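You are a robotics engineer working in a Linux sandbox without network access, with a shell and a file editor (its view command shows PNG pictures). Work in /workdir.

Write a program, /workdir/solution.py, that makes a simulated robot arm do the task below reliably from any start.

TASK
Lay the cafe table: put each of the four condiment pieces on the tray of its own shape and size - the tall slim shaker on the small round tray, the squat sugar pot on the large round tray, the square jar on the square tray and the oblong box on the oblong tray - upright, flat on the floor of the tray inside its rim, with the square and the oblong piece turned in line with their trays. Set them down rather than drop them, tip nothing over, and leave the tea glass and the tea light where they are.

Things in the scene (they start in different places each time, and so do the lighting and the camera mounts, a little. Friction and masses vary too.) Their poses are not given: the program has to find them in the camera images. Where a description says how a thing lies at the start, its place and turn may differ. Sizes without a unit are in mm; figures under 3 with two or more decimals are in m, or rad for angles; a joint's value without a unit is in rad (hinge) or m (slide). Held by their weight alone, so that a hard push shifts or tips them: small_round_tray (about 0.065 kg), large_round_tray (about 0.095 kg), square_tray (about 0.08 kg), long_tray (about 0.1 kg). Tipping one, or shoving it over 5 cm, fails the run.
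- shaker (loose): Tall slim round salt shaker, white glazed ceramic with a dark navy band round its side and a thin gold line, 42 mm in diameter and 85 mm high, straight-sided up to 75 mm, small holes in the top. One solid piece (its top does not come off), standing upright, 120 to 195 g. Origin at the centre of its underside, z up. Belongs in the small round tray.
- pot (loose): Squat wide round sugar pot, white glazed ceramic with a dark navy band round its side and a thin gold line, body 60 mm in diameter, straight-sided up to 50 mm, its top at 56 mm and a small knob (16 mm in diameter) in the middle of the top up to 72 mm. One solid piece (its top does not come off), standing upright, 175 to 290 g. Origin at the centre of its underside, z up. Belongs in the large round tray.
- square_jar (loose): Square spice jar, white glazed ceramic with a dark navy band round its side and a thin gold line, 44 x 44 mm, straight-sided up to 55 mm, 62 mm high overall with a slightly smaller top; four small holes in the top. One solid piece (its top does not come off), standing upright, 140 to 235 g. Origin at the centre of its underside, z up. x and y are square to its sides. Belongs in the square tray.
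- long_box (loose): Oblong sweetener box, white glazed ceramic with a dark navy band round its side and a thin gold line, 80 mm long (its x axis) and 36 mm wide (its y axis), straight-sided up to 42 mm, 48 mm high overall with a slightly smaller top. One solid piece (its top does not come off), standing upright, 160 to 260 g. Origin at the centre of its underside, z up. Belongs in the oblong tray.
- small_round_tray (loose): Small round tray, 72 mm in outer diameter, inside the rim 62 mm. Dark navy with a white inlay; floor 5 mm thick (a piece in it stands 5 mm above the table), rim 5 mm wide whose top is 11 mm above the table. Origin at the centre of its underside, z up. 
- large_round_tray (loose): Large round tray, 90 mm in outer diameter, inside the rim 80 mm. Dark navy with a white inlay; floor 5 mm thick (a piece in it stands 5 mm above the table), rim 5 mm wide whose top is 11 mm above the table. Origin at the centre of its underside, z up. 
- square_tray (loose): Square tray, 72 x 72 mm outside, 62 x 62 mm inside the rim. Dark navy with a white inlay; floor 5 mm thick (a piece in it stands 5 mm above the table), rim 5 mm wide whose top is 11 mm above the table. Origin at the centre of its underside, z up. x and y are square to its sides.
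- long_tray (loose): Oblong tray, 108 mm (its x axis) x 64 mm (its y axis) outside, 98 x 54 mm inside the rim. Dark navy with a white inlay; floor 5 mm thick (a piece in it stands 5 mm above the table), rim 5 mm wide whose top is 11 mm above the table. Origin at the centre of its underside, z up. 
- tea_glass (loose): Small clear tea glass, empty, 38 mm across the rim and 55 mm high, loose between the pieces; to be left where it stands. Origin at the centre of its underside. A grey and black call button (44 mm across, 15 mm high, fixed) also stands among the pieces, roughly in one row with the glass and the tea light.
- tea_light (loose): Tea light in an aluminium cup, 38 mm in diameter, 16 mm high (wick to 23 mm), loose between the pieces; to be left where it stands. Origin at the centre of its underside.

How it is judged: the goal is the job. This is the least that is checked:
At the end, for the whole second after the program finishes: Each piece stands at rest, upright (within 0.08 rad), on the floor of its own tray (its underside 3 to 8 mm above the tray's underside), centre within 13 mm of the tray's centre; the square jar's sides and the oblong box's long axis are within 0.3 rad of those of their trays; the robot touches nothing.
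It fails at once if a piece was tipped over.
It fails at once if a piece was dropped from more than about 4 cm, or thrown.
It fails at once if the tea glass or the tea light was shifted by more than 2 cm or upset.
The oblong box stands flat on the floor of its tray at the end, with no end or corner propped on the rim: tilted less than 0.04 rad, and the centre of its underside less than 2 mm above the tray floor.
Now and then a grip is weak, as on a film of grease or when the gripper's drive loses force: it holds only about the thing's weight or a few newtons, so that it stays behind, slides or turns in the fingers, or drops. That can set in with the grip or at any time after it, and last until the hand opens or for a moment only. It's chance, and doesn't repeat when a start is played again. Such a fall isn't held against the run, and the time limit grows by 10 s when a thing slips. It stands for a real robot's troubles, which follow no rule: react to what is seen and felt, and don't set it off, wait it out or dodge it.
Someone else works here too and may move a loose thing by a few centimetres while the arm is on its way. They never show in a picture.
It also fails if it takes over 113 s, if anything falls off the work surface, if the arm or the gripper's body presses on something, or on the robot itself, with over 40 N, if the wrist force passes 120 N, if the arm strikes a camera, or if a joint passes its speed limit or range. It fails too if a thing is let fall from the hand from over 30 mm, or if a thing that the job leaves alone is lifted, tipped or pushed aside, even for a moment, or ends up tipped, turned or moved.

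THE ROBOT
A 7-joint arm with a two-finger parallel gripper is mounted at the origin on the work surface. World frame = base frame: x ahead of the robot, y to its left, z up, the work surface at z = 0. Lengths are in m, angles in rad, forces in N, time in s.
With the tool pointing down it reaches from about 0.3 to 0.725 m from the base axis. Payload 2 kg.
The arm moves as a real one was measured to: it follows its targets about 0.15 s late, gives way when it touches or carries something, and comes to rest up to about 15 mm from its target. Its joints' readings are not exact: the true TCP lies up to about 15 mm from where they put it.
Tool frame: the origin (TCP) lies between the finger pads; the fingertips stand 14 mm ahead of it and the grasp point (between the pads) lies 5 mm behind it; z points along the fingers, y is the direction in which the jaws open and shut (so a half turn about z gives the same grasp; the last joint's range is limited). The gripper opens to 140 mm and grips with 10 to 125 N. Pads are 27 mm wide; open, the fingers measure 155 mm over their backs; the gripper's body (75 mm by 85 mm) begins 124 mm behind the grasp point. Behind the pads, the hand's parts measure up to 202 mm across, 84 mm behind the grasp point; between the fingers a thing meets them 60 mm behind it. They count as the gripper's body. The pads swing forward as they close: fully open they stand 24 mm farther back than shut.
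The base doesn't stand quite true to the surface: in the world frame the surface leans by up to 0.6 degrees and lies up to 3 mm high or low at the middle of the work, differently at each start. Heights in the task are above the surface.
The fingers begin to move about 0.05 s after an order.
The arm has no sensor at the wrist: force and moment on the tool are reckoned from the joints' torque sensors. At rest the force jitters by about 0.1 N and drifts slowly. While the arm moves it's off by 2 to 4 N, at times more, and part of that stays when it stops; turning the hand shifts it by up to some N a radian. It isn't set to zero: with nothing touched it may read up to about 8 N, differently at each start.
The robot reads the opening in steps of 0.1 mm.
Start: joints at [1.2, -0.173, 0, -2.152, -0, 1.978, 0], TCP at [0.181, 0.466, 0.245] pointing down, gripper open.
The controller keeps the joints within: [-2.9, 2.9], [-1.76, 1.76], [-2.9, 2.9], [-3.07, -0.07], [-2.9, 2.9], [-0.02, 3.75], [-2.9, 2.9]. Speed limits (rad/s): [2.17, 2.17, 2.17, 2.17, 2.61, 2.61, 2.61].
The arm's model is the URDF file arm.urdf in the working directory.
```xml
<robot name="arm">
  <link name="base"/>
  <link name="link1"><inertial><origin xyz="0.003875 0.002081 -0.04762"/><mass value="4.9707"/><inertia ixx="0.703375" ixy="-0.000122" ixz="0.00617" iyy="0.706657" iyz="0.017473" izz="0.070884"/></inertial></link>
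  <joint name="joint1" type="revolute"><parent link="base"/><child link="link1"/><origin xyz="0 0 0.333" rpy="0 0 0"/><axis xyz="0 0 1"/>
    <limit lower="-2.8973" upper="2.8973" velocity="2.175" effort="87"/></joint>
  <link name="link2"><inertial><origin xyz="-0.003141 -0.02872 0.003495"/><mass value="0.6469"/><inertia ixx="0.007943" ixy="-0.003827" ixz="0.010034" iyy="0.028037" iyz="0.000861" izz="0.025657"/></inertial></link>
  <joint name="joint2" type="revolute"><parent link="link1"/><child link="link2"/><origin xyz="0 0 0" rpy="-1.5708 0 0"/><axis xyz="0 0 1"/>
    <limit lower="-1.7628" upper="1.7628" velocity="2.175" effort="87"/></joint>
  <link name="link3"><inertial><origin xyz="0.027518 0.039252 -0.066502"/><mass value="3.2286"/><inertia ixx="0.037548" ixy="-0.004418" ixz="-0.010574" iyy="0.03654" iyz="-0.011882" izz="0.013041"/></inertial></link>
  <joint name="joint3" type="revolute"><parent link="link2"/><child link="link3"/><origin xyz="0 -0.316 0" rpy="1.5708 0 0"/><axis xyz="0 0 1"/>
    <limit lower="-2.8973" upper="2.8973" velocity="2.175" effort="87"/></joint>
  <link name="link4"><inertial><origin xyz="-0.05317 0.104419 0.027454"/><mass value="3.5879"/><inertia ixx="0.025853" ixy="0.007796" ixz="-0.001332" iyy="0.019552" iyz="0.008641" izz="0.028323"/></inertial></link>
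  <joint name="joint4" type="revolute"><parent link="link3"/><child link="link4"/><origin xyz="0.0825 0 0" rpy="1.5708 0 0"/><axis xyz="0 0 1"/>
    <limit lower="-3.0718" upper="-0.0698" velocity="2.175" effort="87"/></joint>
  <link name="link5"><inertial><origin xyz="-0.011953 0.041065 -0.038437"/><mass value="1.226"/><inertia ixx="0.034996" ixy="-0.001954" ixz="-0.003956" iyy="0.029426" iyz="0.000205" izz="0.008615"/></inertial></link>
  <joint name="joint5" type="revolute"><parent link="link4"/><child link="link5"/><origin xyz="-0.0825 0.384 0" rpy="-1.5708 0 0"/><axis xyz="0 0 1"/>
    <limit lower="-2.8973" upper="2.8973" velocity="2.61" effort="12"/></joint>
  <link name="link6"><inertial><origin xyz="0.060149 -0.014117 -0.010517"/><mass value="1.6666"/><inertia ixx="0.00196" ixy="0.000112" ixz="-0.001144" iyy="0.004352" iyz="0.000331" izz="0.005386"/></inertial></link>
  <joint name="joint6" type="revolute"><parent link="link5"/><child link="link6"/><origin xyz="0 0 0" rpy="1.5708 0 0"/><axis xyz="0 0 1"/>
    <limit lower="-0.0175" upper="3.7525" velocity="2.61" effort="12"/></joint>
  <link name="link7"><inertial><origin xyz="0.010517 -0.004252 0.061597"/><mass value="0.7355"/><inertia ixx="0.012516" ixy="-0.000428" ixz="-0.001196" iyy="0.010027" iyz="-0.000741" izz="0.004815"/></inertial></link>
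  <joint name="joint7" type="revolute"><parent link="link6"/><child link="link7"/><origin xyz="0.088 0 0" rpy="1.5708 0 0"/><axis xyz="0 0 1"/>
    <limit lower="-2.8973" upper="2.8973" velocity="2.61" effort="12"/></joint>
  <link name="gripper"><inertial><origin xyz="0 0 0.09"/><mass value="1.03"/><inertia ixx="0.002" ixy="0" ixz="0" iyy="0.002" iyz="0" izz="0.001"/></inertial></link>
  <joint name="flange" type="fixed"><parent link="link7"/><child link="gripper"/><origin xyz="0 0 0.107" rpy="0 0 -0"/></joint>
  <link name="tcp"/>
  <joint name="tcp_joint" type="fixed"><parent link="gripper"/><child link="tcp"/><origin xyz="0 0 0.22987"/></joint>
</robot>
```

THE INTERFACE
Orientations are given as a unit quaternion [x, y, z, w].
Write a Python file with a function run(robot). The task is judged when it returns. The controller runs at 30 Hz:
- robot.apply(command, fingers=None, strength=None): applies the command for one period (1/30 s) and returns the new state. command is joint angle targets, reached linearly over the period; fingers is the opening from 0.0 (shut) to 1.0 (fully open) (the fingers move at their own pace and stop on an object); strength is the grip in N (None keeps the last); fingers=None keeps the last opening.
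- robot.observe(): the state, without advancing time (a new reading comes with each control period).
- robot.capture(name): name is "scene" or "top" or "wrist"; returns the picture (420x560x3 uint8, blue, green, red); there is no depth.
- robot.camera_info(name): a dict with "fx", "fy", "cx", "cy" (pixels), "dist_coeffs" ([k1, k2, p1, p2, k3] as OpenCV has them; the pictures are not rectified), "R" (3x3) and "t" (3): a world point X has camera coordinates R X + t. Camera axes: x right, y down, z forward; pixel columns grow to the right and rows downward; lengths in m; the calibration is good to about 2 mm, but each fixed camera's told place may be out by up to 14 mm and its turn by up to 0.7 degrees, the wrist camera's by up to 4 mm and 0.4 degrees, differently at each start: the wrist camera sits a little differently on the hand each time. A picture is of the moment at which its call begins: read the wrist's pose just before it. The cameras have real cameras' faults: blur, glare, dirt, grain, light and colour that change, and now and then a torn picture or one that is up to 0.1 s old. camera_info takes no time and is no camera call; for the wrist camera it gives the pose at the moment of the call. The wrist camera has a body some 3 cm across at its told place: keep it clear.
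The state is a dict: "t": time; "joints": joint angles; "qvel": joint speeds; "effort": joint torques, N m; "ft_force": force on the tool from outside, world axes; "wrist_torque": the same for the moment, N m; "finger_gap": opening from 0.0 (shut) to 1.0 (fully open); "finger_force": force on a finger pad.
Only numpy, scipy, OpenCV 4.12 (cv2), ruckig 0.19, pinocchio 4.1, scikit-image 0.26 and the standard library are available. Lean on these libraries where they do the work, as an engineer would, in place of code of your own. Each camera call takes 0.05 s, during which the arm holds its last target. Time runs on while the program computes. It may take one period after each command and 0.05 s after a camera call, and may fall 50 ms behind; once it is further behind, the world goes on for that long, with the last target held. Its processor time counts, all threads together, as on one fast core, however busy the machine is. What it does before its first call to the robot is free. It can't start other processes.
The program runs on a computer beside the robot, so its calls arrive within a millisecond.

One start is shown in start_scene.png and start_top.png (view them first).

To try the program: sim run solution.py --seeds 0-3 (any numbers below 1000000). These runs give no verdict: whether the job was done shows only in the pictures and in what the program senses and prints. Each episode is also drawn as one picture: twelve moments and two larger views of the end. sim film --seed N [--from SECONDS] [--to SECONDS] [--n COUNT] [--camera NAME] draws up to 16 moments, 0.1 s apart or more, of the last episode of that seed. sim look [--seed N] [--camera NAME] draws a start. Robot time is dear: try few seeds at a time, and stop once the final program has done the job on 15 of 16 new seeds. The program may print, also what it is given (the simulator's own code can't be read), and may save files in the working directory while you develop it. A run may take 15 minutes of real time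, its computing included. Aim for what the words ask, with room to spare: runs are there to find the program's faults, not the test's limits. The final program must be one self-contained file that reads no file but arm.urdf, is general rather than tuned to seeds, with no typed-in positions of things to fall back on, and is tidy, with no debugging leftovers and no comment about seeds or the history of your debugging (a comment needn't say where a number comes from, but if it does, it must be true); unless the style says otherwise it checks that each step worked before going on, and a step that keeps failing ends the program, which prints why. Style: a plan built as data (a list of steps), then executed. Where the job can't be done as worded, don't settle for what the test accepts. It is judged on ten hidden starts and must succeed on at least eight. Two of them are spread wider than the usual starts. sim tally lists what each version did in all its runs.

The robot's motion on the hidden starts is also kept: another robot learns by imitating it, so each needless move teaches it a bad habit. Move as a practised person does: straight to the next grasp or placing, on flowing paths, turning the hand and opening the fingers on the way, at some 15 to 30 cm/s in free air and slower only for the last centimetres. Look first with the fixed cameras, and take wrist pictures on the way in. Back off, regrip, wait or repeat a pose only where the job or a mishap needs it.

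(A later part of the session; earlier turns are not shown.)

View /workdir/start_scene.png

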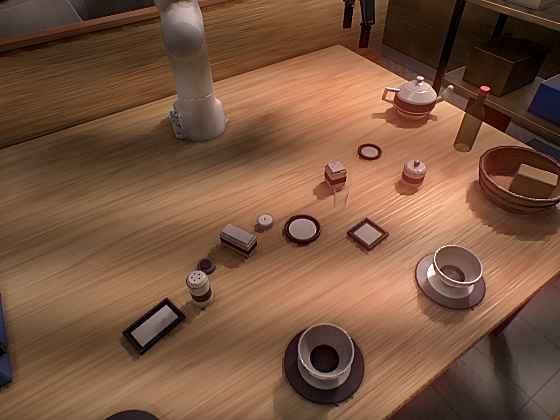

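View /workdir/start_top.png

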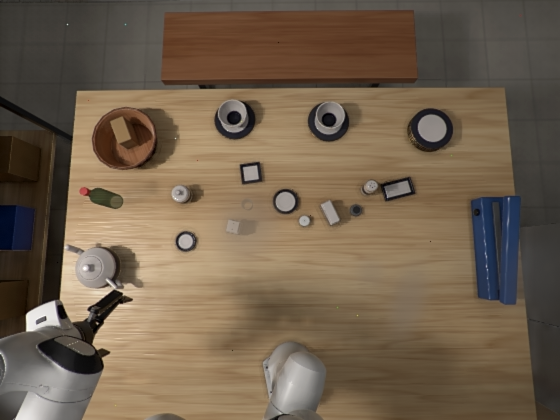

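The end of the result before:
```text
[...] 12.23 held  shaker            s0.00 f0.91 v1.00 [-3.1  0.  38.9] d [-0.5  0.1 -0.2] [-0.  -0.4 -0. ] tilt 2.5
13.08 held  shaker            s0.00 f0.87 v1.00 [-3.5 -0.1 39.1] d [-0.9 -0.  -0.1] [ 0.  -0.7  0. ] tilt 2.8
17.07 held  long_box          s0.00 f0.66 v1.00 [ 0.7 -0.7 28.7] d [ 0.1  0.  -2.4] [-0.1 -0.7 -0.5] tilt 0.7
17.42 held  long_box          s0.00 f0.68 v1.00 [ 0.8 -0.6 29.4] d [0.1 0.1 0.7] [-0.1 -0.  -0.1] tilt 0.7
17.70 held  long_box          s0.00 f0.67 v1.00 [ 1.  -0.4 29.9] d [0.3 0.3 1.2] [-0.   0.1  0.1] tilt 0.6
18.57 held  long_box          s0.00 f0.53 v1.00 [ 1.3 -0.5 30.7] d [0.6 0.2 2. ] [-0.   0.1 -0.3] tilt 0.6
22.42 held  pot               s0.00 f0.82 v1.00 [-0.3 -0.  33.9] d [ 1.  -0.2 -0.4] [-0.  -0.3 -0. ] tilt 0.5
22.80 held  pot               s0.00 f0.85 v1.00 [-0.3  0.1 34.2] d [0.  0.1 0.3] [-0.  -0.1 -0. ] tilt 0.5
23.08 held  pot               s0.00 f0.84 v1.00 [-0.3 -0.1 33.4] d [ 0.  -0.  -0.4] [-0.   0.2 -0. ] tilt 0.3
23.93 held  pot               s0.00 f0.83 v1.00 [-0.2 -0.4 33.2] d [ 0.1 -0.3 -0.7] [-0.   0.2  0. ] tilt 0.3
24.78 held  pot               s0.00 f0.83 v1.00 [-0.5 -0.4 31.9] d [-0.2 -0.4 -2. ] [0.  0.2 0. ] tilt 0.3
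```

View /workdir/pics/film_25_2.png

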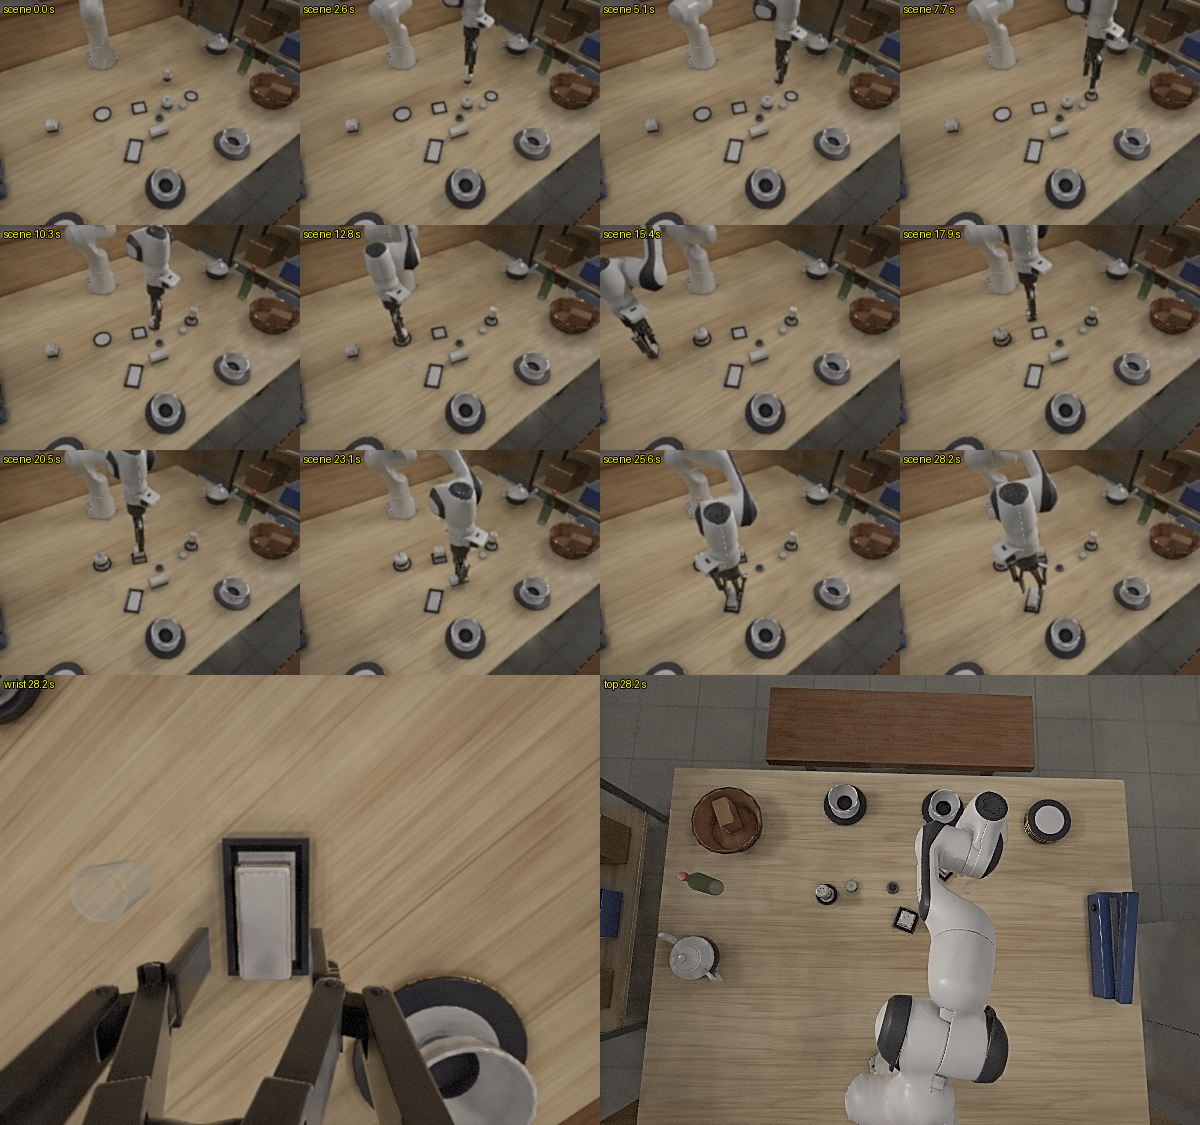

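```bash
cd /workdir; cat > dev/zoom.py <<'E'
import sys,pickle; sys.path.insert(0,'.')
from solution import *
# args: seed:kind:name:index ...
rows=[]
for a in sys.argv[1:]:
    seed,kind,name,i=a.split(':'); log,pics,D=pickle.load(open(f'data/run_{seed}.pkl','rb'))
    d=[d for d in D if d[0]==kind and d[2]==name][int(i)]
    cam='scene' if kind=='inspect' else 'wrist'
    n,s,c,im=min([p for p in pics if p[0]==cam],key=lambda p:abs(p[1]['t']-d[1]))
    v=View(im,c,2.5); v.extrinsic=pin.SE3(d[7]);P=pin.SE3(d[4]);sh=SHAPES[name]
    u=v.project(P.act(sh.side/2*UP)); R=40 if cam=='scene' else 95; f=190/R; x0,y0=np.int32(np.clip(u-R,0,[560-2*R,420-2*R]))
    z=lambda a:cv2.resize(a[y0:y0+2*R,x0:x0+2*R],(380,380),interpolation=cv2.INTER_CUBIC)
    A=z(cv2.undistort(im,v.K,c['dist_coeffs'])); B=cv2.cvtColor(z(np.uint8(np.clip((v.tint/v.contrast+1.2)*140,0,255))),cv2.COLOR_GRAY2BGR)
    E,_,ch,_=model_edges(sh,P,v)
    for q,cc in zip(v.project(transform(P,E)),ch): cv2.circle(A if cc else B,tuple(np.int32((q-[x0,y0]+.5)*f)),1,(0,0,255),-1)
    cv2.putText(A,f'{a} {d[1]:.1f}',(3,15),0,.5,(255,0,255),1); rows.append(np.vstack([A,B]))
while len(rows)%5: rows.append(rows[0]*0)
cv2.imwrite('pics/z.png',np.vstack([np.hstack(rows[i:i+5]) for i in range(0,len(rows),5)]))
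E
python3 dev/an.py 1 sight 0 4.5;python3 dev/zoom.py 1:sight:long_box:-1 1:held:long_box:0 1:held:long_box:-1 1:check:long_box:0 1:inspect:long_box:0 2:held:long_box:1 2:held:long_box:-1 2:check:long_box:0 0:inspect:long_box:0 2:check:pot:0
```

View /workdir/pics/z.png

```text
 1.73 sight long_box          s0.73 f0.88 v0.66 [446.9 310.4   0.8] d [ 18.7 -10.4   0.8] [-0.   0.   0.4]
 2.30 sight long_box          s0.77 f0.76 v0.88 [441.1 308.2   1.5] d [ 12.9 -12.6   1.5] [-0.   0.   0.4]
 2.58 sight long_box          s0.82 f0.62 v1.00 [446.4 307.    0.2] d [ 18.2 -13.7   0.2] [-0.  -0.   0.1]
 2.87 sight long_box          s0.81 f0.82 v1.00 [440.1 307.7   1.9] d [-6.3  0.6  1.8] [0.  0.  0.4]
 3.15 sight long_box          s0.84 f0.98 v1.00 [439.2 307.3   2. ] d [-7.2  0.3  1.9] [-0.  -0.   0.7]
 3.43 sight long_box          s0.84 f0.76 v1.00 [440.7 307.2   0.5] d [ 1.5 -0.2 -0.5] [-0.   0.  -0.1]
 3.72 sight long_box          s0.86 f0.78 v1.00 [444.4 307.   -0.6] d [ 3.7 -0.2 -1.4] [-0.  -0.  -0.2]
```

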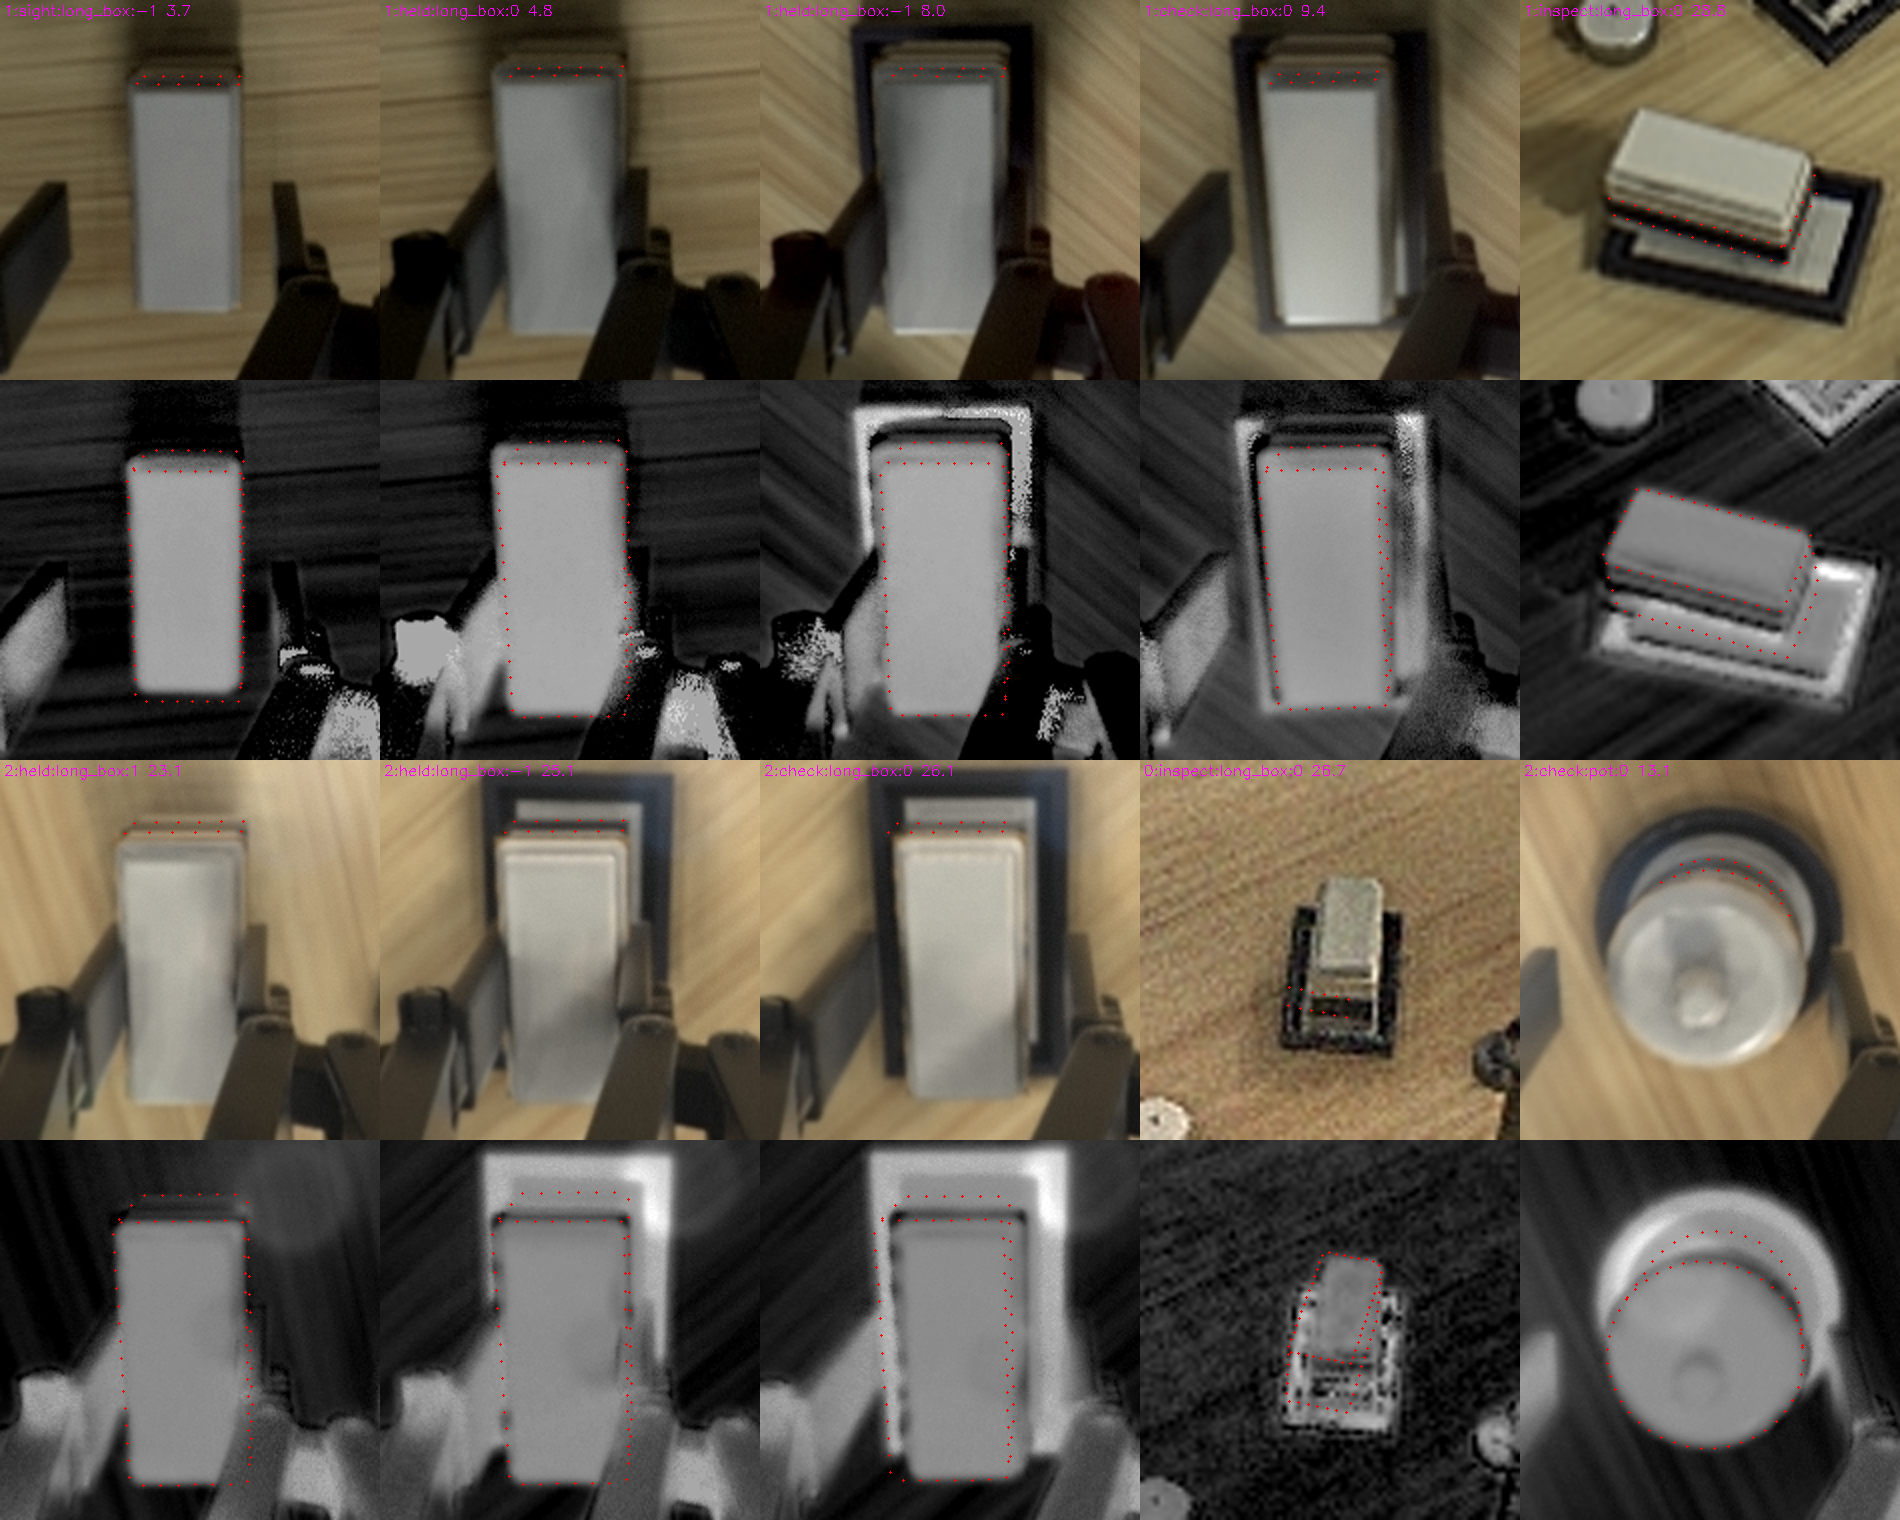

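```bash
cd /workdir; cat > dev/ed.py <<'E'
class Ed:
    def __init__(s,p='/workdir/solution.py'): s.p=p; s.s=open(p).read()
    def rep(s,a,b):
        assert s.s.count(a)==1,(a,s.s.count(a)); s.s=s.s.replace(a,b)
    def between(s,a,b,new):
        i=s.s.index(a); j=s.s.index(b,i) if b else len(s.s); s.s=s.s[:i]+new+s.s[j:]
    def save(s): open(s.p,'w').write(s.s)
E
cp solution.py dev/v1.py
python3 - <<'E'
import sys; sys.path.insert(0,'dev'); from ed import Ed
e=Ed()
e.rep("TINT, LIGHT = 0, 1","TINT, WHITE, LIGHT = range(3)")
e.rep('''    """A rectified picture, kept as the slopes of two channels: tint (blue over red, which
    sets every thing apart from the wood and its shadows) and lightness."""''','''    """A rectified picture, kept as the slopes of three channels: tint (blue over red, which sets
    every thing apart from the wood and its shadows), white (tint where it is not dark) and lightness."""''')
e.between("        self.contrast = float","        self.slopes =","""        wood = float(np.median(self.tint[::6, ::6]))
        self.contrast = float(np.clip(-wood, 0.15, 0.6))
        tint = (self.tint - wood) / self.contrast
        white = np.minimum(tint, 1.1) * np.clip((green / float(np.median(green[::6, ::6])) - 0.4) / 0.25, 0, 1)
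        channels = np.vstack([tint / 0.07, white / 0.07, green / (0.05 * mean)])   # in units of a weak edge
""")
e.between("    def silhouette(","        points = np.vstack","    def silhouette(rings, sign, channel, weight=1.0, below=np.inf, count=44):\n")
e.between("        silhouette([shape.ring(shape.gold)","    else:","""        # The glazed sides mirror the table when seen at a grazing angle, and count for little then.
        eye = pose.actInv(view.eye)
        slant = norm(eye[:2]) / norm(eye)
        silhouette([shape.ring(shape.gold), shoulder, top], -1, WHITE)
        if slant > 0.5:
            silhouette([foot, shoulder, top], -1, TINT, min(3 * (slant - 0.5), 0.6), below=shape.gold - 3 * MM)
        for share, sign in zip(BAND, (1, -1)):
            points, normals = shape.ring(share * shape.side)
            facing = np.sum((eye - points) * normals, axis=1) / norm(eye - points, axis=1)
            keep = facing > 0.15
            line(points[keep], normals[keep], sign, np.minimum((facing[keep] - 0.15) / 0.35, 1))
""")
e.rep("channel == TINT, channel == LIGHT","channel != LIGHT, channel == LIGHT")
e.save()
E
cat > dev/refit.py <<'E'
import sys,pickle,time; sys.path.insert(0,'.'); sys.path.insert(0,'dev')
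from solution import *
from kin import fk
np.set_printoptions(precision=1,suppress=True,linewidth=200)
def one(seed):
    out=[]
    log,pics,D=pickle.load(open(f'data/run_{seed}.pkl','rb'))
    def view(d,cam='wrist'):
        n,s,c,im=min([p for p in pics if p[0]==cam],key=lambda p:abs(p[1]['t']-d[1])); v=View(im,c,2.5 if cam=='wrist' else 1.2); v.extrinsic=pin.SE3(d[7]); p,R=fk(s['joints'])
        return v,[b@R.T+p for b in finger_bodies(s['finger_gap']*.14)]
    for name in TRAY_OF:
        sh=SHAPES[name]; S=[];H=[]
        for d in [d for d in D if d[0]=='sight' and d[2]==name][-4:]:
            v,b=view(d); v=v.without(b,3); pr=pin.SE3(d[8]); sc,p=search(sh,[pr],[v],.012); f=refine(sh,p,[v],standing(sh,.01)); S.append([*f.pose.translation[:2]*1000,(f.pose.translation[2]-pr.translation[2])*1000,sc*10,f.found*10])
        hs=[d for d in D if d[0]=='held' and d[2]==name]
        if not hs: continue
        pr=pin.SE3(hs[0][8])
        for d in hs:
            v,_=view(d); sc,p=search(sh,[pr],[v],.008,.002); f=refine(sh,p,[v],[8*MM,3*MM,8*MM,.005,.04,.02 if sh.period else 1e-4],(6,3,2)); H.append([*f.pose.translation*1000,np.degrees(tilt_in_hand(f.pose)),f.found*10,sc*10])
        S=np.array(S);H=np.array(H)
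        txt=f'{seed} {name:10} sight sd{S[:,:2].std(0)} dz{S[:,2].mean():5.1f} s,f{S[:,3:].min(0)} | held{H[:,:4].mean(0)} sd{H[:,:4].std(0)} f,s{H[:,4:].min(0)}'
        c=[d for d in D if d[0]=='contact' and d[2]==name]
        if c: txt+=f' res {c[0][3][2]-(H[:,2].mean()-pin.SE3(hs[-1][8]).translation[2]*1000):.1f}'
        for d in [d for d in D if d[0]=='check' and d[2]==name][:1]:
            v,b=view(d); v=v.without(b,3); pr=pin.SE3(d[8]); sc,p=search(sh,[pr],[v],.009); f=refine(sh,p,[v],standing(sh,.008)); txt+=f' | chk {sc:.2f} {f.found:.2f} {(f.pose.translation-pr.translation)*1000}'
        for d in [d for d in D if d[0]=='inspect' and d[2]==name][:1]:
            v,b=view(d,'scene'); pr=pin.SE3(d[8]); sc,p=search(sh,all_turns(sh,pr),[v],.05); f=refine(sh,p,[v],standing(sh),(3,2,2)); txt+=f' | ins {sc:.2f} {(f.pose.translation-pr.translation)[:2]*1000}'
        out.append(txt)
    return '\n'.join(out)
from multiprocessing import Pool
with Pool(4) as p: print('\n'.join(p.map(one,sys.argv[1:])))
E
python3 dev/refit.py 0 1 2 3; python3 dev/t_fix2.py | sed 's/np.float64//g'
```

```text
0 shaker     sight sd[3.2 4.2] dz -1.8 s,f[7.5 5.6] | held[-0.7 -1.5 49.2 -0.5] sd[2.1 1.3 2.  0.5] f,s[4.4 4.7] res -1.3 | chk 0.87 0.99 [ 2.3 -2.3 -4.4] | ins 0.78 [-3.3  3.2]
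0 pot        sight sd[0.3 0.6] dz  2.1 s,f[9.4 8.4] | held[ 0.8 -1.5 33.1  0.9] sd[0.3 0.7 1.3 1.3] f,s[6.5 6.8] res -1.7 | chk 0.92 0.96 [ 0.3 -0.4 -0.1] | ins 0.80 [-0.1 -0.1]
0 square_jar sight sd[0.3 0.4] dz -2.8 s,f[8.8 7.5] | held[ 0.6 -1.8 40.6 -0.6] sd[0.3 0.1 1.4 0.1] f,s[8.5 6.4] res -6.5 | chk 0.87 0.92 [ 0.6 -2.  -1.1] | ins 0.57 [-2.3  2.7]
0 long_box   sight sd[0.8 0.6] dz  2.5 s,f[9.1 9.7] | held[-0.  -2.9 31.8  0.6] sd[1.  0.3 1.7 0.8] f,s[7.3 7.3] res -1.9 | chk 0.89 0.90 [1.7 2.4 1.1] | ins 0.65 [-3.8  1.4]
1 shaker     sight sd[1.5 1.9] dz -5.6 s,f[9.1 9.2] | held[-2.4  3.  43.9 -3.3] sd[0.2 0.1 0.3 0.1] f,s[8.  7.7] res -3.9 | chk 0.87 0.97 [ 5.4  1.5 -7.1] | ins 0.71 [1.9 0.1]
1 pot        sight sd[0.7 0.5] dz -1.8 s,f[9.2 9.7] | held[ 0.8  2.7 34.8 -0.2] sd[0.4 0.1 0.7 0.3] f,s[9.  8.8] res -4.3 | chk 0.93 0.98 [ 1.7 -0.4  1.1] | ins 0.74 [0.  0.1]
1 square_jar sight sd[0.7 0.3] dz -6.1 s,f[7.9 7.7] | held[ 0.8  3.5 39.4 -1. ] sd[0.2 0.8 0.5 0.2] f,s[6.1 6.9] res -3.7 | chk 0.77 0.89 [ 2.1 -0.8 -0.4] | ins 0.76 [-0.8 -2.7]
1 long_box   sight sd[2.2 0.5] dz  0.4 s,f[9.3 8.8] | held[-4.2  2.4 32.6  1.1] sd[0.5 0.1 0.4 0.6] f,s[5.  5.8] res 4.0 | chk 0.75 0.86 [-3.9 -2.7  6. ] | ins 0.88 [-14.4  -2.9]
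2 shaker     sight sd[0.4 0.1] dz -5.9 s,f[ 7.3 10. ] | held[-0.2 -0.3 40.8 -1.7] sd[0.2 0.1 0.2 0.1] f,s[9.  8.6] res -1.8 | chk 0.87 1.00 [ 1.5  2.7 -4.2] | ins 0.68 [-4.3  4. ]
2 pot        sight sd[0.5 1.5] dz  1.2 s,f[8.8 8.5] | held[-0.6 -1.1 33.9 -1.1] sd[0.3 0.1 0.7 0.2] f,s[6.7 6.7] res -3.0 | chk 0.75 0.88 [ 1.2  0.5 -1.9] | ins 0.42 [-2.3  0.6]
2 square_jar sight sd[0.8 1.6] dz -4.0 s,f[9.2 8. ] | held[-0.4 -1.1 40.6 -1.6] sd[0.3 0.6 0.4 0.3] f,s[6.1 5.7] res -3.9 | chk 0.74 0.78 [1.3 0.2 0.6] | ins 0.46 [1.  4.1]
2 long_box   sight sd[1.8 0.6] dz -3.3 s,f[8.3 7.8] | held[ 1.5 -2.4 34.7 -0.5] sd[0.9 1.  0.8 0.9] f,s[5.1 5.3] res -0.4 | chk 0.81 0.64 [ 2.4 -0.  -2.5] | ins 0.86 [ 1.2 -1.3]
3 shaker     sight sd[0.3 0.2] dz -3.0 s,f[8.7 9.6] | held[-2.7 -0.  39.9 -2.5] sd[0.2 0.1 0.2 0.1] f,s[9.  8.7] res -0.6 | chk 0.89 0.99 [-0.6  3.1 -4.7] | ins 0.80 [-2.2  2.1]
3 pot        sight sd[0.3 0.6] dz -0.6 s,f[9.2 9.9] | held[-0.4 -0.6 32.9 -0.4] sd[0.3 0.1 0.9 0.2] f,s[7.7 8.1] res -0.8 | chk 0.89 0.91 [ 1.1 -0.4 -0.9] | ins 0.69 [ 0.  -0.4]
3 square_jar sight sd[0.1 0.9] dz -1.6 s,f[9.  9.5] | held[ 0.4 -0.6 38.2 -1. ] sd[0.3 0.3 1.  0.2] f,s[8.4 8. ] res -1.5 | chk 0.79 0.94 [0.8 0.8 0.4] | ins 0.76 [-3.4  2.8]
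3 long_box   sight sd[0.6 3.5] dz  1.3 s,f[8.6 9.7] | held[ 1.6 -1.6 30.2  0. ] sd[0.5 0.6 1.  0.4] f,s[5.6 6.4] res -0.2 | chk 0.75 0.75 [ 2.7  0.5 -3. ] | ins 0.77 [ 3.3 -3.3]
0 2.69 0.07 11 [('long_box', (0.16)), ('shaker', (0.01)), ('pot', (0.01)), ('square_jar', (0.2))]
1 3.23 0.07 11 [('long_box', (0.18)), ('shaker', (0.01)), ('square_jar', (0.16)), ('pot', (0.0))]
2 2.87 0.08 11 [('shaker', (0.01)), ('pot', (0.3)), ('square_jar', (0.07)), ('long_box', (0.53))]
3 2.49 0.06 11 [('square_jar', (0.09)), ('shaker', (0.0)), ('long_box', (0.3)), ('pot', (0.01))]
4 2.9 0.09 11 [('long_box', (0.18)), ('pot', (0.02)), ('shaker', (0.01)), ('square_jar', (0.05))]
5 3.07 0.07 11 [('long_box', (0.51)), ('pot', (0.01)), ('shaker', (0.01)), ('square_jar', (0.16))]
6 2.77 0.07 11 [('square_jar', (0.17)), ('pot', (0.09)), ('shaker', (0.0)), ('long_box', (0.27))]
7 2.98 0.06 11 [('long_box', (0.46)), ('square_jar', (0.2)), ('shaker', (0.0)), ('pot', (0.02))]
8 2.81 0.05 11 [('pot', (0.01)), ('square_jar', (0.13)), ('shaker', (0.01)), ('long_box', (0.39))]
9 2.74 0.07 10 [('long_box', (0.32)), ('pot', (0.0)), ('shaker', (0.0)), ('square_jar', (0.18))]
10 2.69 0.08 11 [('square_jar', (0.13)), ('pot', (0.02)), ('long_box', (0.29)), ('shaker', (0.01))]
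11 2.45 0.07 11 [('pot', (0.02)), ('square_jar', (0.15)), ('shaker', (0.0)), ('long_box', (0.37))]
12 2.41 0.07 11 [('square_jar', (0.14)), ('shaker', (0.02)), ('pot', (0.16)), ('long_box', (0.9))]
13 2.55 0.08 11 [('long_box', (0.22)), ('square_jar', (0.18)), ('pot', (0.0)), ('shaker', (0.0))]
14 2.75 0.08 11 [('square_jar', (0.35)), ('shaker', (0.01)), ('long_box', (0.37)), ('pot', (0.01))]
15 3.01 0.09 11 [('pot', (0.02)), ('square_jar', (0.12)), ('shaker', (0.0)), ('long_box', (0.91))]
```

```bash
cd /workdir; python3 dev/zoom.py 0:sight:shaker:-1 0:sight:shaker:-2 0:held:shaker:1 0:held:shaker:-1 1:sight:shaker:-1 1:held:shaker:1 2:held:shaker:1 3:held:shaker:1 1:sight:square_jar:-1 0:held:square_jar:1
cat > dev/t_glass.py <<'E'
import sys,pickle; sys.path.insert(0,'.')
import solution as S; from solution import *
from multiprocessing import Pool
def one(i):
    d=pickle.load(open(f'data/fix_{i}.pkl','rb'))
    views=[View(np.median(d[n][1],axis=0).astype(np.uint8),d[n][0],1.2) for n in('top','scene')]
    o=S.assign; txt=[str(i)]
    def asg(names,places,views,ls):
        r=o(names,places,views,ls)
        for n in names:
            sh=SHAPES[n]; m=[search(sh,all_turns(sh,upright(*p)),views,.018) for p in places]
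            b=max([s for s,p in m if n in r and apart(p,r[n])<.02]+[0]); o2=max([s for s,p in m if n not in r or apart(p,r[n])>.04]+[0])
            if sh.kind in('glass','piece'): txt.append(f'{n[:6]} {b:.2f}/{o2:.2f}')
        return r
    S.assign=asg; survey(views); S.assign=o
    return ' '.join(txt)
with Pool(4) as p: print('\n'.join(p.map(one,range(16))))
E
python3 dev/t_glass.py
```

View /workdir/pics/z.png

```text
0 shaker 0.84/0.71 pot 0.91/0.76 square 0.86/0.74 long_b 0.81/0.63 tea_gl 0.77/0.33
1 shaker 0.92/0.68 pot 0.91/0.66 square 0.85/0.78 long_b 0.84/0.55 tea_gl 0.67/0.41
2 shaker 0.91/0.58 pot 0.91/0.68 square 0.81/0.79 long_b 0.85/0.57 tea_gl 0.77/0.28
3 shaker 0.87/0.71 pot 0.88/0.65 square 0.83/0.74 long_b 0.88/0.53 tea_gl 0.83/0.30
4 shaker 0.87/0.73 pot 0.94/0.66 square 0.83/0.80 long_b 0.84/0.45 tea_gl 0.82/0.26
5 shaker 0.88/0.67 pot 0.93/0.72 square 0.89/0.74 long_b 0.88/0.50 tea_gl 0.46/0.29
6 shaker 0.91/0.75 pot 0.91/0.62 square 0.80/0.74 long_b 0.88/0.52 tea_gl 0.70/0.30
7 shaker 0.91/0.63 pot 0.90/0.60 square 0.81/0.71 long_b 0.78/0.54 tea_gl 0.66/0.25
8 shaker 0.89/0.68 pot 0.89/0.71 square 0.85/0.74 long_b 0.87/0.44 tea_gl 0.70/0.30
9 shaker 0.89/0.74 pot 0.94/0.63 square 0.84/0.81 long_b 0.85/0.46 tea_gl 0.00/0.34
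10 shaker 0.91/0.76 pot 0.90/0.67 square 0.88/0.73 long_b 0.86/0.51 tea_gl 0.68/0.23
11 shaker 0.87/0.71 pot 0.90/0.62 square 0.80/0.74 long_b 0.88/0.44 tea_gl 0.62/0.30
12 shaker 0.89/0.69 pot 0.95/0.73 square 0.85/0.79 long_b 0.88/0.48 tea_gl 0.67/0.45
13 shaker 0.92/0.69 pot 0.94/0.65 square 0.82/0.81 long_b 0.79/0.51 tea_gl 0.55/0.44
14 shaker 0.87/0.68 pot 0.92/0.71 square 0.86/0.73 long_b 0.76/0.49 tea_gl 0.60/0.34
15 shaker 0.88/0.62 pot 0.88/0.69 square 0.82/0.77 long_b 0.88/0.49 tea_gl 0.56/0.38
```

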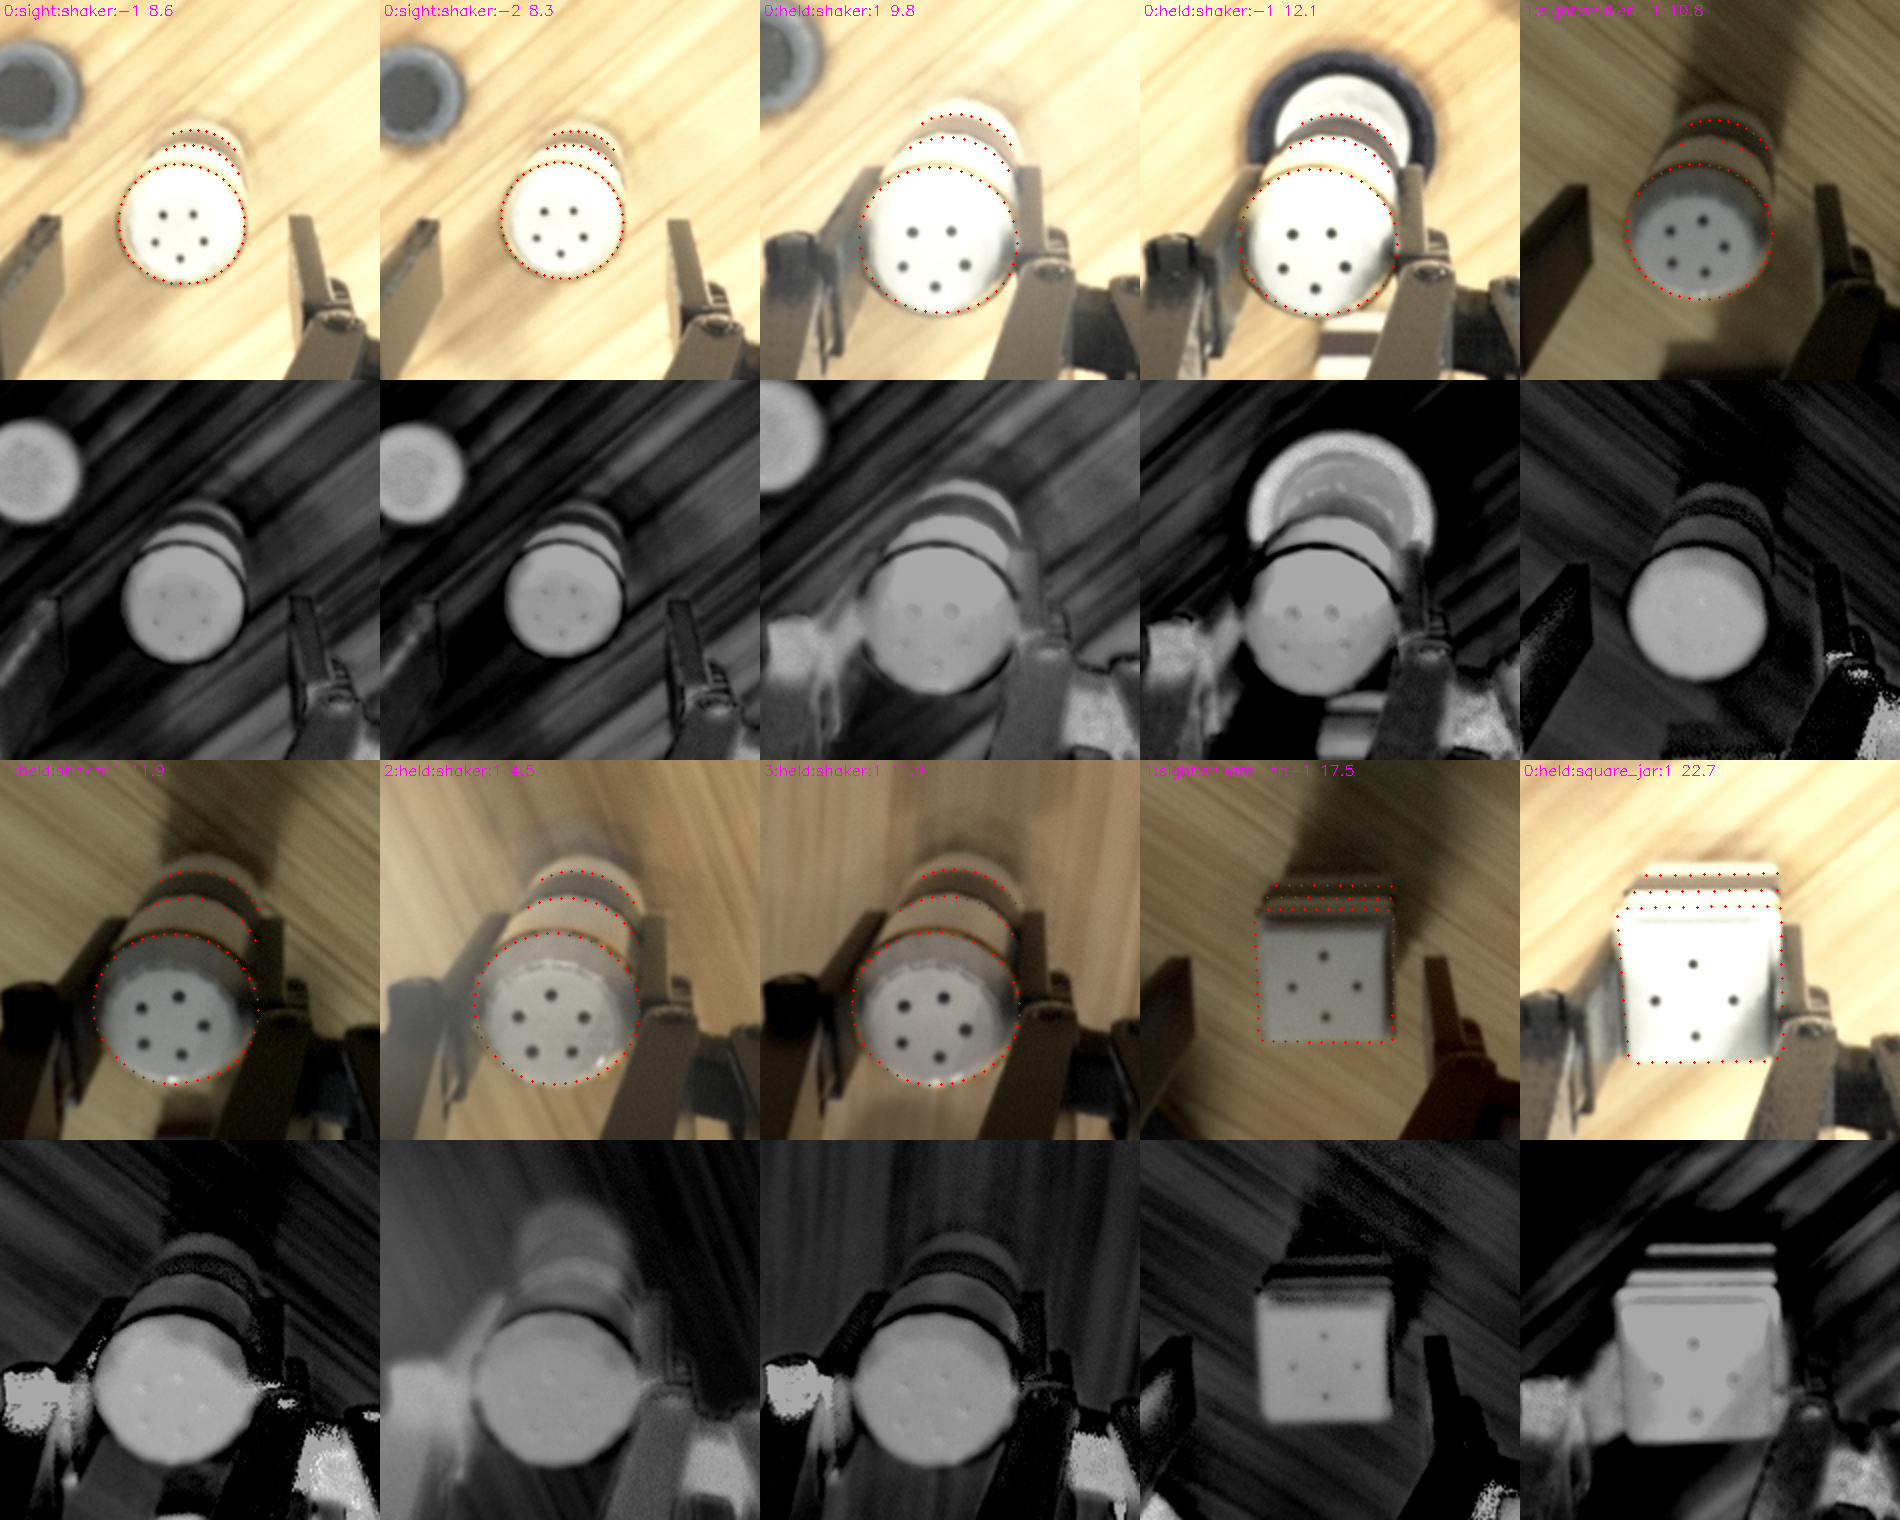

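```bash
cd /workdir; python3 - <<'E'
import sys; sys.path.insert(0,'dev'); from ed import Ed
e=Ed()
e.rep('("glass", 0.03, 6, 0.36)','("glass", 0.03, 14, 0.38)')
e.rep("def __init__(self, image, info, blur):","def __init__(self, image, info):")
e.between("        self.slopes = cv2.merge","    @property\n    def eye","""        channels = cv2.GaussianBlur(channels, (7, 7), 1.1)
        gx, gy = cv2.Sobel(channels, -1, 1, 0, scale=0.19), cv2.Sobel(channels, -1, 0, 1, scale=0.19)
        size = cv2.sqrt(gx * gx + gy * gy + 1)
        self.slopes, self.directions = cv2.merge([gx, gy]), cv2.merge([gx / size, gy / size])
        self.clear = np.pad(np.ones((self.rows - 6, columns - 6), np.uint8), 3)

""")
e.rep(", blur=1.2)",")");e.rep(", blur=2.5)",")")
e.rep("- 0.4) / 0.25","- 0.28) / 0.27")
e.rep("step=3 * MM):","step=2 * MM):")
e.rep("views, 18 * MM)","views, 18 * MM, 3 * MM)")
e.rep("search(shape, [pose], views, reach)[1]","search(shape, [pose], views, reach, 3 * MM)[1]")
e.rep("68 * MM, 4 * MM","66 * MM, 3 * MM")
e.rep("[view], 10 * MM, 2 * MM)","[view], 10 * MM)")
e.rep("[view], 30 * MM)\n                fit","[view], 30 * MM, 3 * MM)\n                fit")
e.rep("[view], 0.05)","[view], 0.051, 3 * MM)")
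e.rep("silhouette([shape.ring(shape.gold), shoulder, top], -1, WHITE)","silhouette([shape.ring(shape.gold, 0.3 * MM), shape.ring(shape.side, 0.3 * MM), top], -1, WHITE)")
e.save()
E
sed -i -E "s/,2\.5 if cam=='wrist' else 1\.2\)/)/; s/View\(im,c,2\.5\)/View(im,c)/; s/d\[n\]\[0\],1\.2\)/d[n][0])/" dev/refit.py dev/an.py dev/zoom.py dev/t_fix2.py dev/t_glass.py; sed -i 's/views,.018)/views,.018,.003)/' dev/t_glass.py
python3 dev/refit.py 0 1 2 3; python3 dev/t_glass.py
```

```text
0 shaker     sight sd[0.3 0.7] dz -8.5 s,f[ 6.1 10. ] | held[-0.5 -0.7 49.7 -0.6] sd[0.5 0.2 0.8 0.2] f,s[8.2 4.2] res -1.9 | chk 0.91 1.00 [ 1.8 -1.6 -2.2] | ins 0.80 [-3.4  3.2]
0 pot        sight sd[0.4 0.7] dz  4.4 s,f[8.9 8.5] | held[ 0.8 -0.9 32.7  0.2] sd[0.2 0.4 1.3 0.4] f,s[6.8 5.3] res -1.3 | chk 0.90 0.96 [ 0.2 -0.   0.7] | ins 0.80 [-0.3  0.1]
0 square_jar sight sd[0.5 0.4] dz -1.1 s,f[8.2 7.2] | held[ 0.7 -1.9 40.1 -0.2] sd[0.4 0.3 1.5 0.2] f,s[7.9 6.3] res -5.9 | chk 0.87 0.96 [ 0.1 -1.8  0.2] | ins 0.56 [-2.3  2.6]
0 long_box   sight sd[0.8 0.6] dz  3.5 s,f[9.  9.5] | held[-0.5 -2.9 31.4  0.1] sd[0.9 0.5 1.6 0.9] f,s[7.3 6.3] res -1.5 | chk 0.81 0.79 [-0.4  0.2  1.4] | ins 0.64 [-4.2  1.6]
1 shaker     sight sd[1.1 1.5] dz -2.2 s,f[8.8 9.7] | held[-2.2  2.7 42.6 -2.5] sd[0.2 0.1 0.3 0.1] f,s[8.4 7.3] res -2.5 | chk 0.78 0.96 [ 4.2  1.1 -4.3] | ins 0.71 [1.9 0.2]
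1 pot        sight sd[0.9 0.5] dz -0.1 s,f[8.8 9.5] | held[-0.1  2.5 33.  -0.4] sd[0.4 0.2 0.8 0.3] f,s[9.5 8.7] res -2.5 | chk 0.88 0.98 [ 1.5 -0.3  2.2] | ins 0.73 [-0.2  0.2]
1 square_jar sight sd[0.6 0.2] dz -5.5 s,f[7.3 7.9] | held[ 0.8  2.5 38.8 -0.6] sd[0.2 0.4 0.6 0.3] f,s[7.8 6.6] res -3.0 | chk 0.79 0.89 [ 1.9 -1.1  0. ] | ins 0.76 [-0.8 -2.8]
1 long_box   sight sd[0.7 0.2] dz  4.1 s,f[9.2 9.7] | held[-4.9  2.5 31.8  0.7] sd[0.7 0.2 0.6 0.7] f,s[6.4 5.4] res 4.8 | chk 0.71 0.84 [-4.2 -3.   6.9] | ins 0.87 [-14.6  -3.2]
2 shaker     sight sd[0.4 0.1] dz -3.8 s,f[ 5.6 10. ] | held[-0.2 -0.6 39.9 -1.4] sd[0.3 0.1 0.1 0.1] f,s[9.4 8.6] res -0.9 | chk 0.90 1.00 [ 1.   2.1 -2.3] | ins 0.69 [-4.3  4.1]
2 pot        sight sd[0.5 1.5] dz  3.2 s,f[7.8 8.8] | held[-0.5 -1.3 33.1 -0.7] sd[0.2 0.1 0.6 0.2] f,s[6.7 5.8] res -2.2 | chk 0.74 0.86 [ 0.8  0.6 -1.3] | ins 0.41 [-1.9  0.9]
2 square_jar sight sd[0.7 1.2] dz -1.8 s,f[8.9 8.2] | held[-0.4 -1.1 40.  -1.2] sd[0.3 0.3 0.4 0.3] f,s[6.6 4.8] res -3.3 | chk 0.70 0.76 [ 2.1 -0.2  0.7] | ins 0.46 [1.3 4.3]
2 long_box   sight sd[1.9 0.7] dz -2.4 s,f[7.2 8.2] | held[ 1.4 -1.7 34.5 -0.3] sd[0.4 0.4 0.6 0.5] f,s[6.1 4.5] res -0.2 | chk 0.70 0.78 [ 0.5 -1.7 -2.2] | ins 0.89 [ 1.  -1.6]
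3 shaker     sight sd[0.3 0.1] dz -1.0 s,f[ 9.1 10. ] | held[-2.8 -0.2 38.8 -2.1] sd[0.3 0.  0.2 0.2] f,s[9.5 8.2] res 0.5 | chk 0.91 1.00 [-0.6  2.2 -2.5] | ins 0.80 [-2.3  2.2]
3 pot        sight sd[0.4 0.6] dz  1.1 s,f[8.6 9.4] | held[-0.4 -0.8 32.2 -0. ] sd[0.5 0.1 1.2 0.3] f,s[7.4 7.2] res -0.1 | chk 0.86 0.96 [ 0.8 -0.4  0.1] | ins 0.70 [-0.  -0.5]
3 square_jar sight sd[0.2 0.9] dz -0.2 s,f[9.  9.8] | held[ 0.4 -0.9 37.3 -0.5] sd[0.3 0.5 1.  0.1] f,s[8.4 6.8] res -0.5 | chk 0.78 0.88 [1.  0.3 1.5] | ins 0.78 [-3.7  4.4]
3 long_box   sight sd[0.7 3.5] dz  2.1 s,f[8.8 9.7] | held[ 1.1 -1.2 29.6 -0.1] sd[0.6 0.9 1.1 0.5] f,s[5.4 4.6] res 0.4 | chk 0.75 0.74 [ 2.5  0.1 -2.4] | ins 0.78 [ 3.1 -3.3]
0 shaker 0.84/0.70 pot 0.91/0.76 square 0.86/0.72 long_b 0.80/0.62 tea_gl 0.77/0.33
1 shaker 0.92/0.66 pot 0.91/0.65 square 0.86/0.77 long_b 0.83/0.53 tea_gl 0.66/0.40
2 shaker 0.91/0.57 pot 0.91/0.67 square 0.82/0.78 long_b 0.86/0.56 tea_gl 0.77/0.34
3 shaker 0.88/0.68 pot 0.88/0.63 square 0.83/0.73 long_b 0.89/0.52 tea_gl 0.83/0.29
4 shaker 0.87/0.71 pot 0.94/0.66 square 0.83/0.79 long_b 0.85/0.46 tea_gl 0.82/0.30
5 shaker 0.87/0.65 pot 0.94/0.72 square 0.89/0.72 long_b 0.88/0.49 tea_gl 0.46/0.28
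6 shaker 0.91/0.72 pot 0.92/0.61 square 0.80/0.73 long_b 0.88/0.52 tea_gl 0.70/0.30
7 shaker 0.92/0.61 pot 0.90/0.60 square 0.82/0.69 long_b 0.78/0.60 tea_gl 0.66/0.25
8 shaker 0.89/0.66 pot 0.89/0.69 square 0.85/0.74 long_b 0.88/0.43 tea_gl 0.70/0.30
9 shaker 0.90/0.71 pot 0.94/0.61 square 0.85/0.79 long_b 0.85/0.44 tea_gl 0.49/0.34
10 shaker 0.91/0.74 pot 0.90/0.66 square 0.88/0.72 long_b 0.87/0.50 tea_gl 0.68/0.25
11 shaker 0.87/0.69 pot 0.90/0.61 square 0.80/0.72 long_b 0.89/0.44 tea_gl 0.63/0.31
12 shaker 0.90/0.67 pot 0.95/0.71 square 0.86/0.77 long_b 0.88/0.46 tea_gl 0.67/0.44
13 shaker 0.92/0.68 pot 0.94/0.65 square 0.82/0.80 long_b 0.79/0.51 tea_gl 0.55/0.44
14 shaker 0.87/0.66 pot 0.93/0.70 square 0.85/0.72 long_b 0.76/0.47 tea_gl 0.60/0.39
15 shaker 0.89/0.61 pot 0.88/0.68 square 0.82/0.76 long_b 0.89/0.48 tea_gl 0.56/0.38
```

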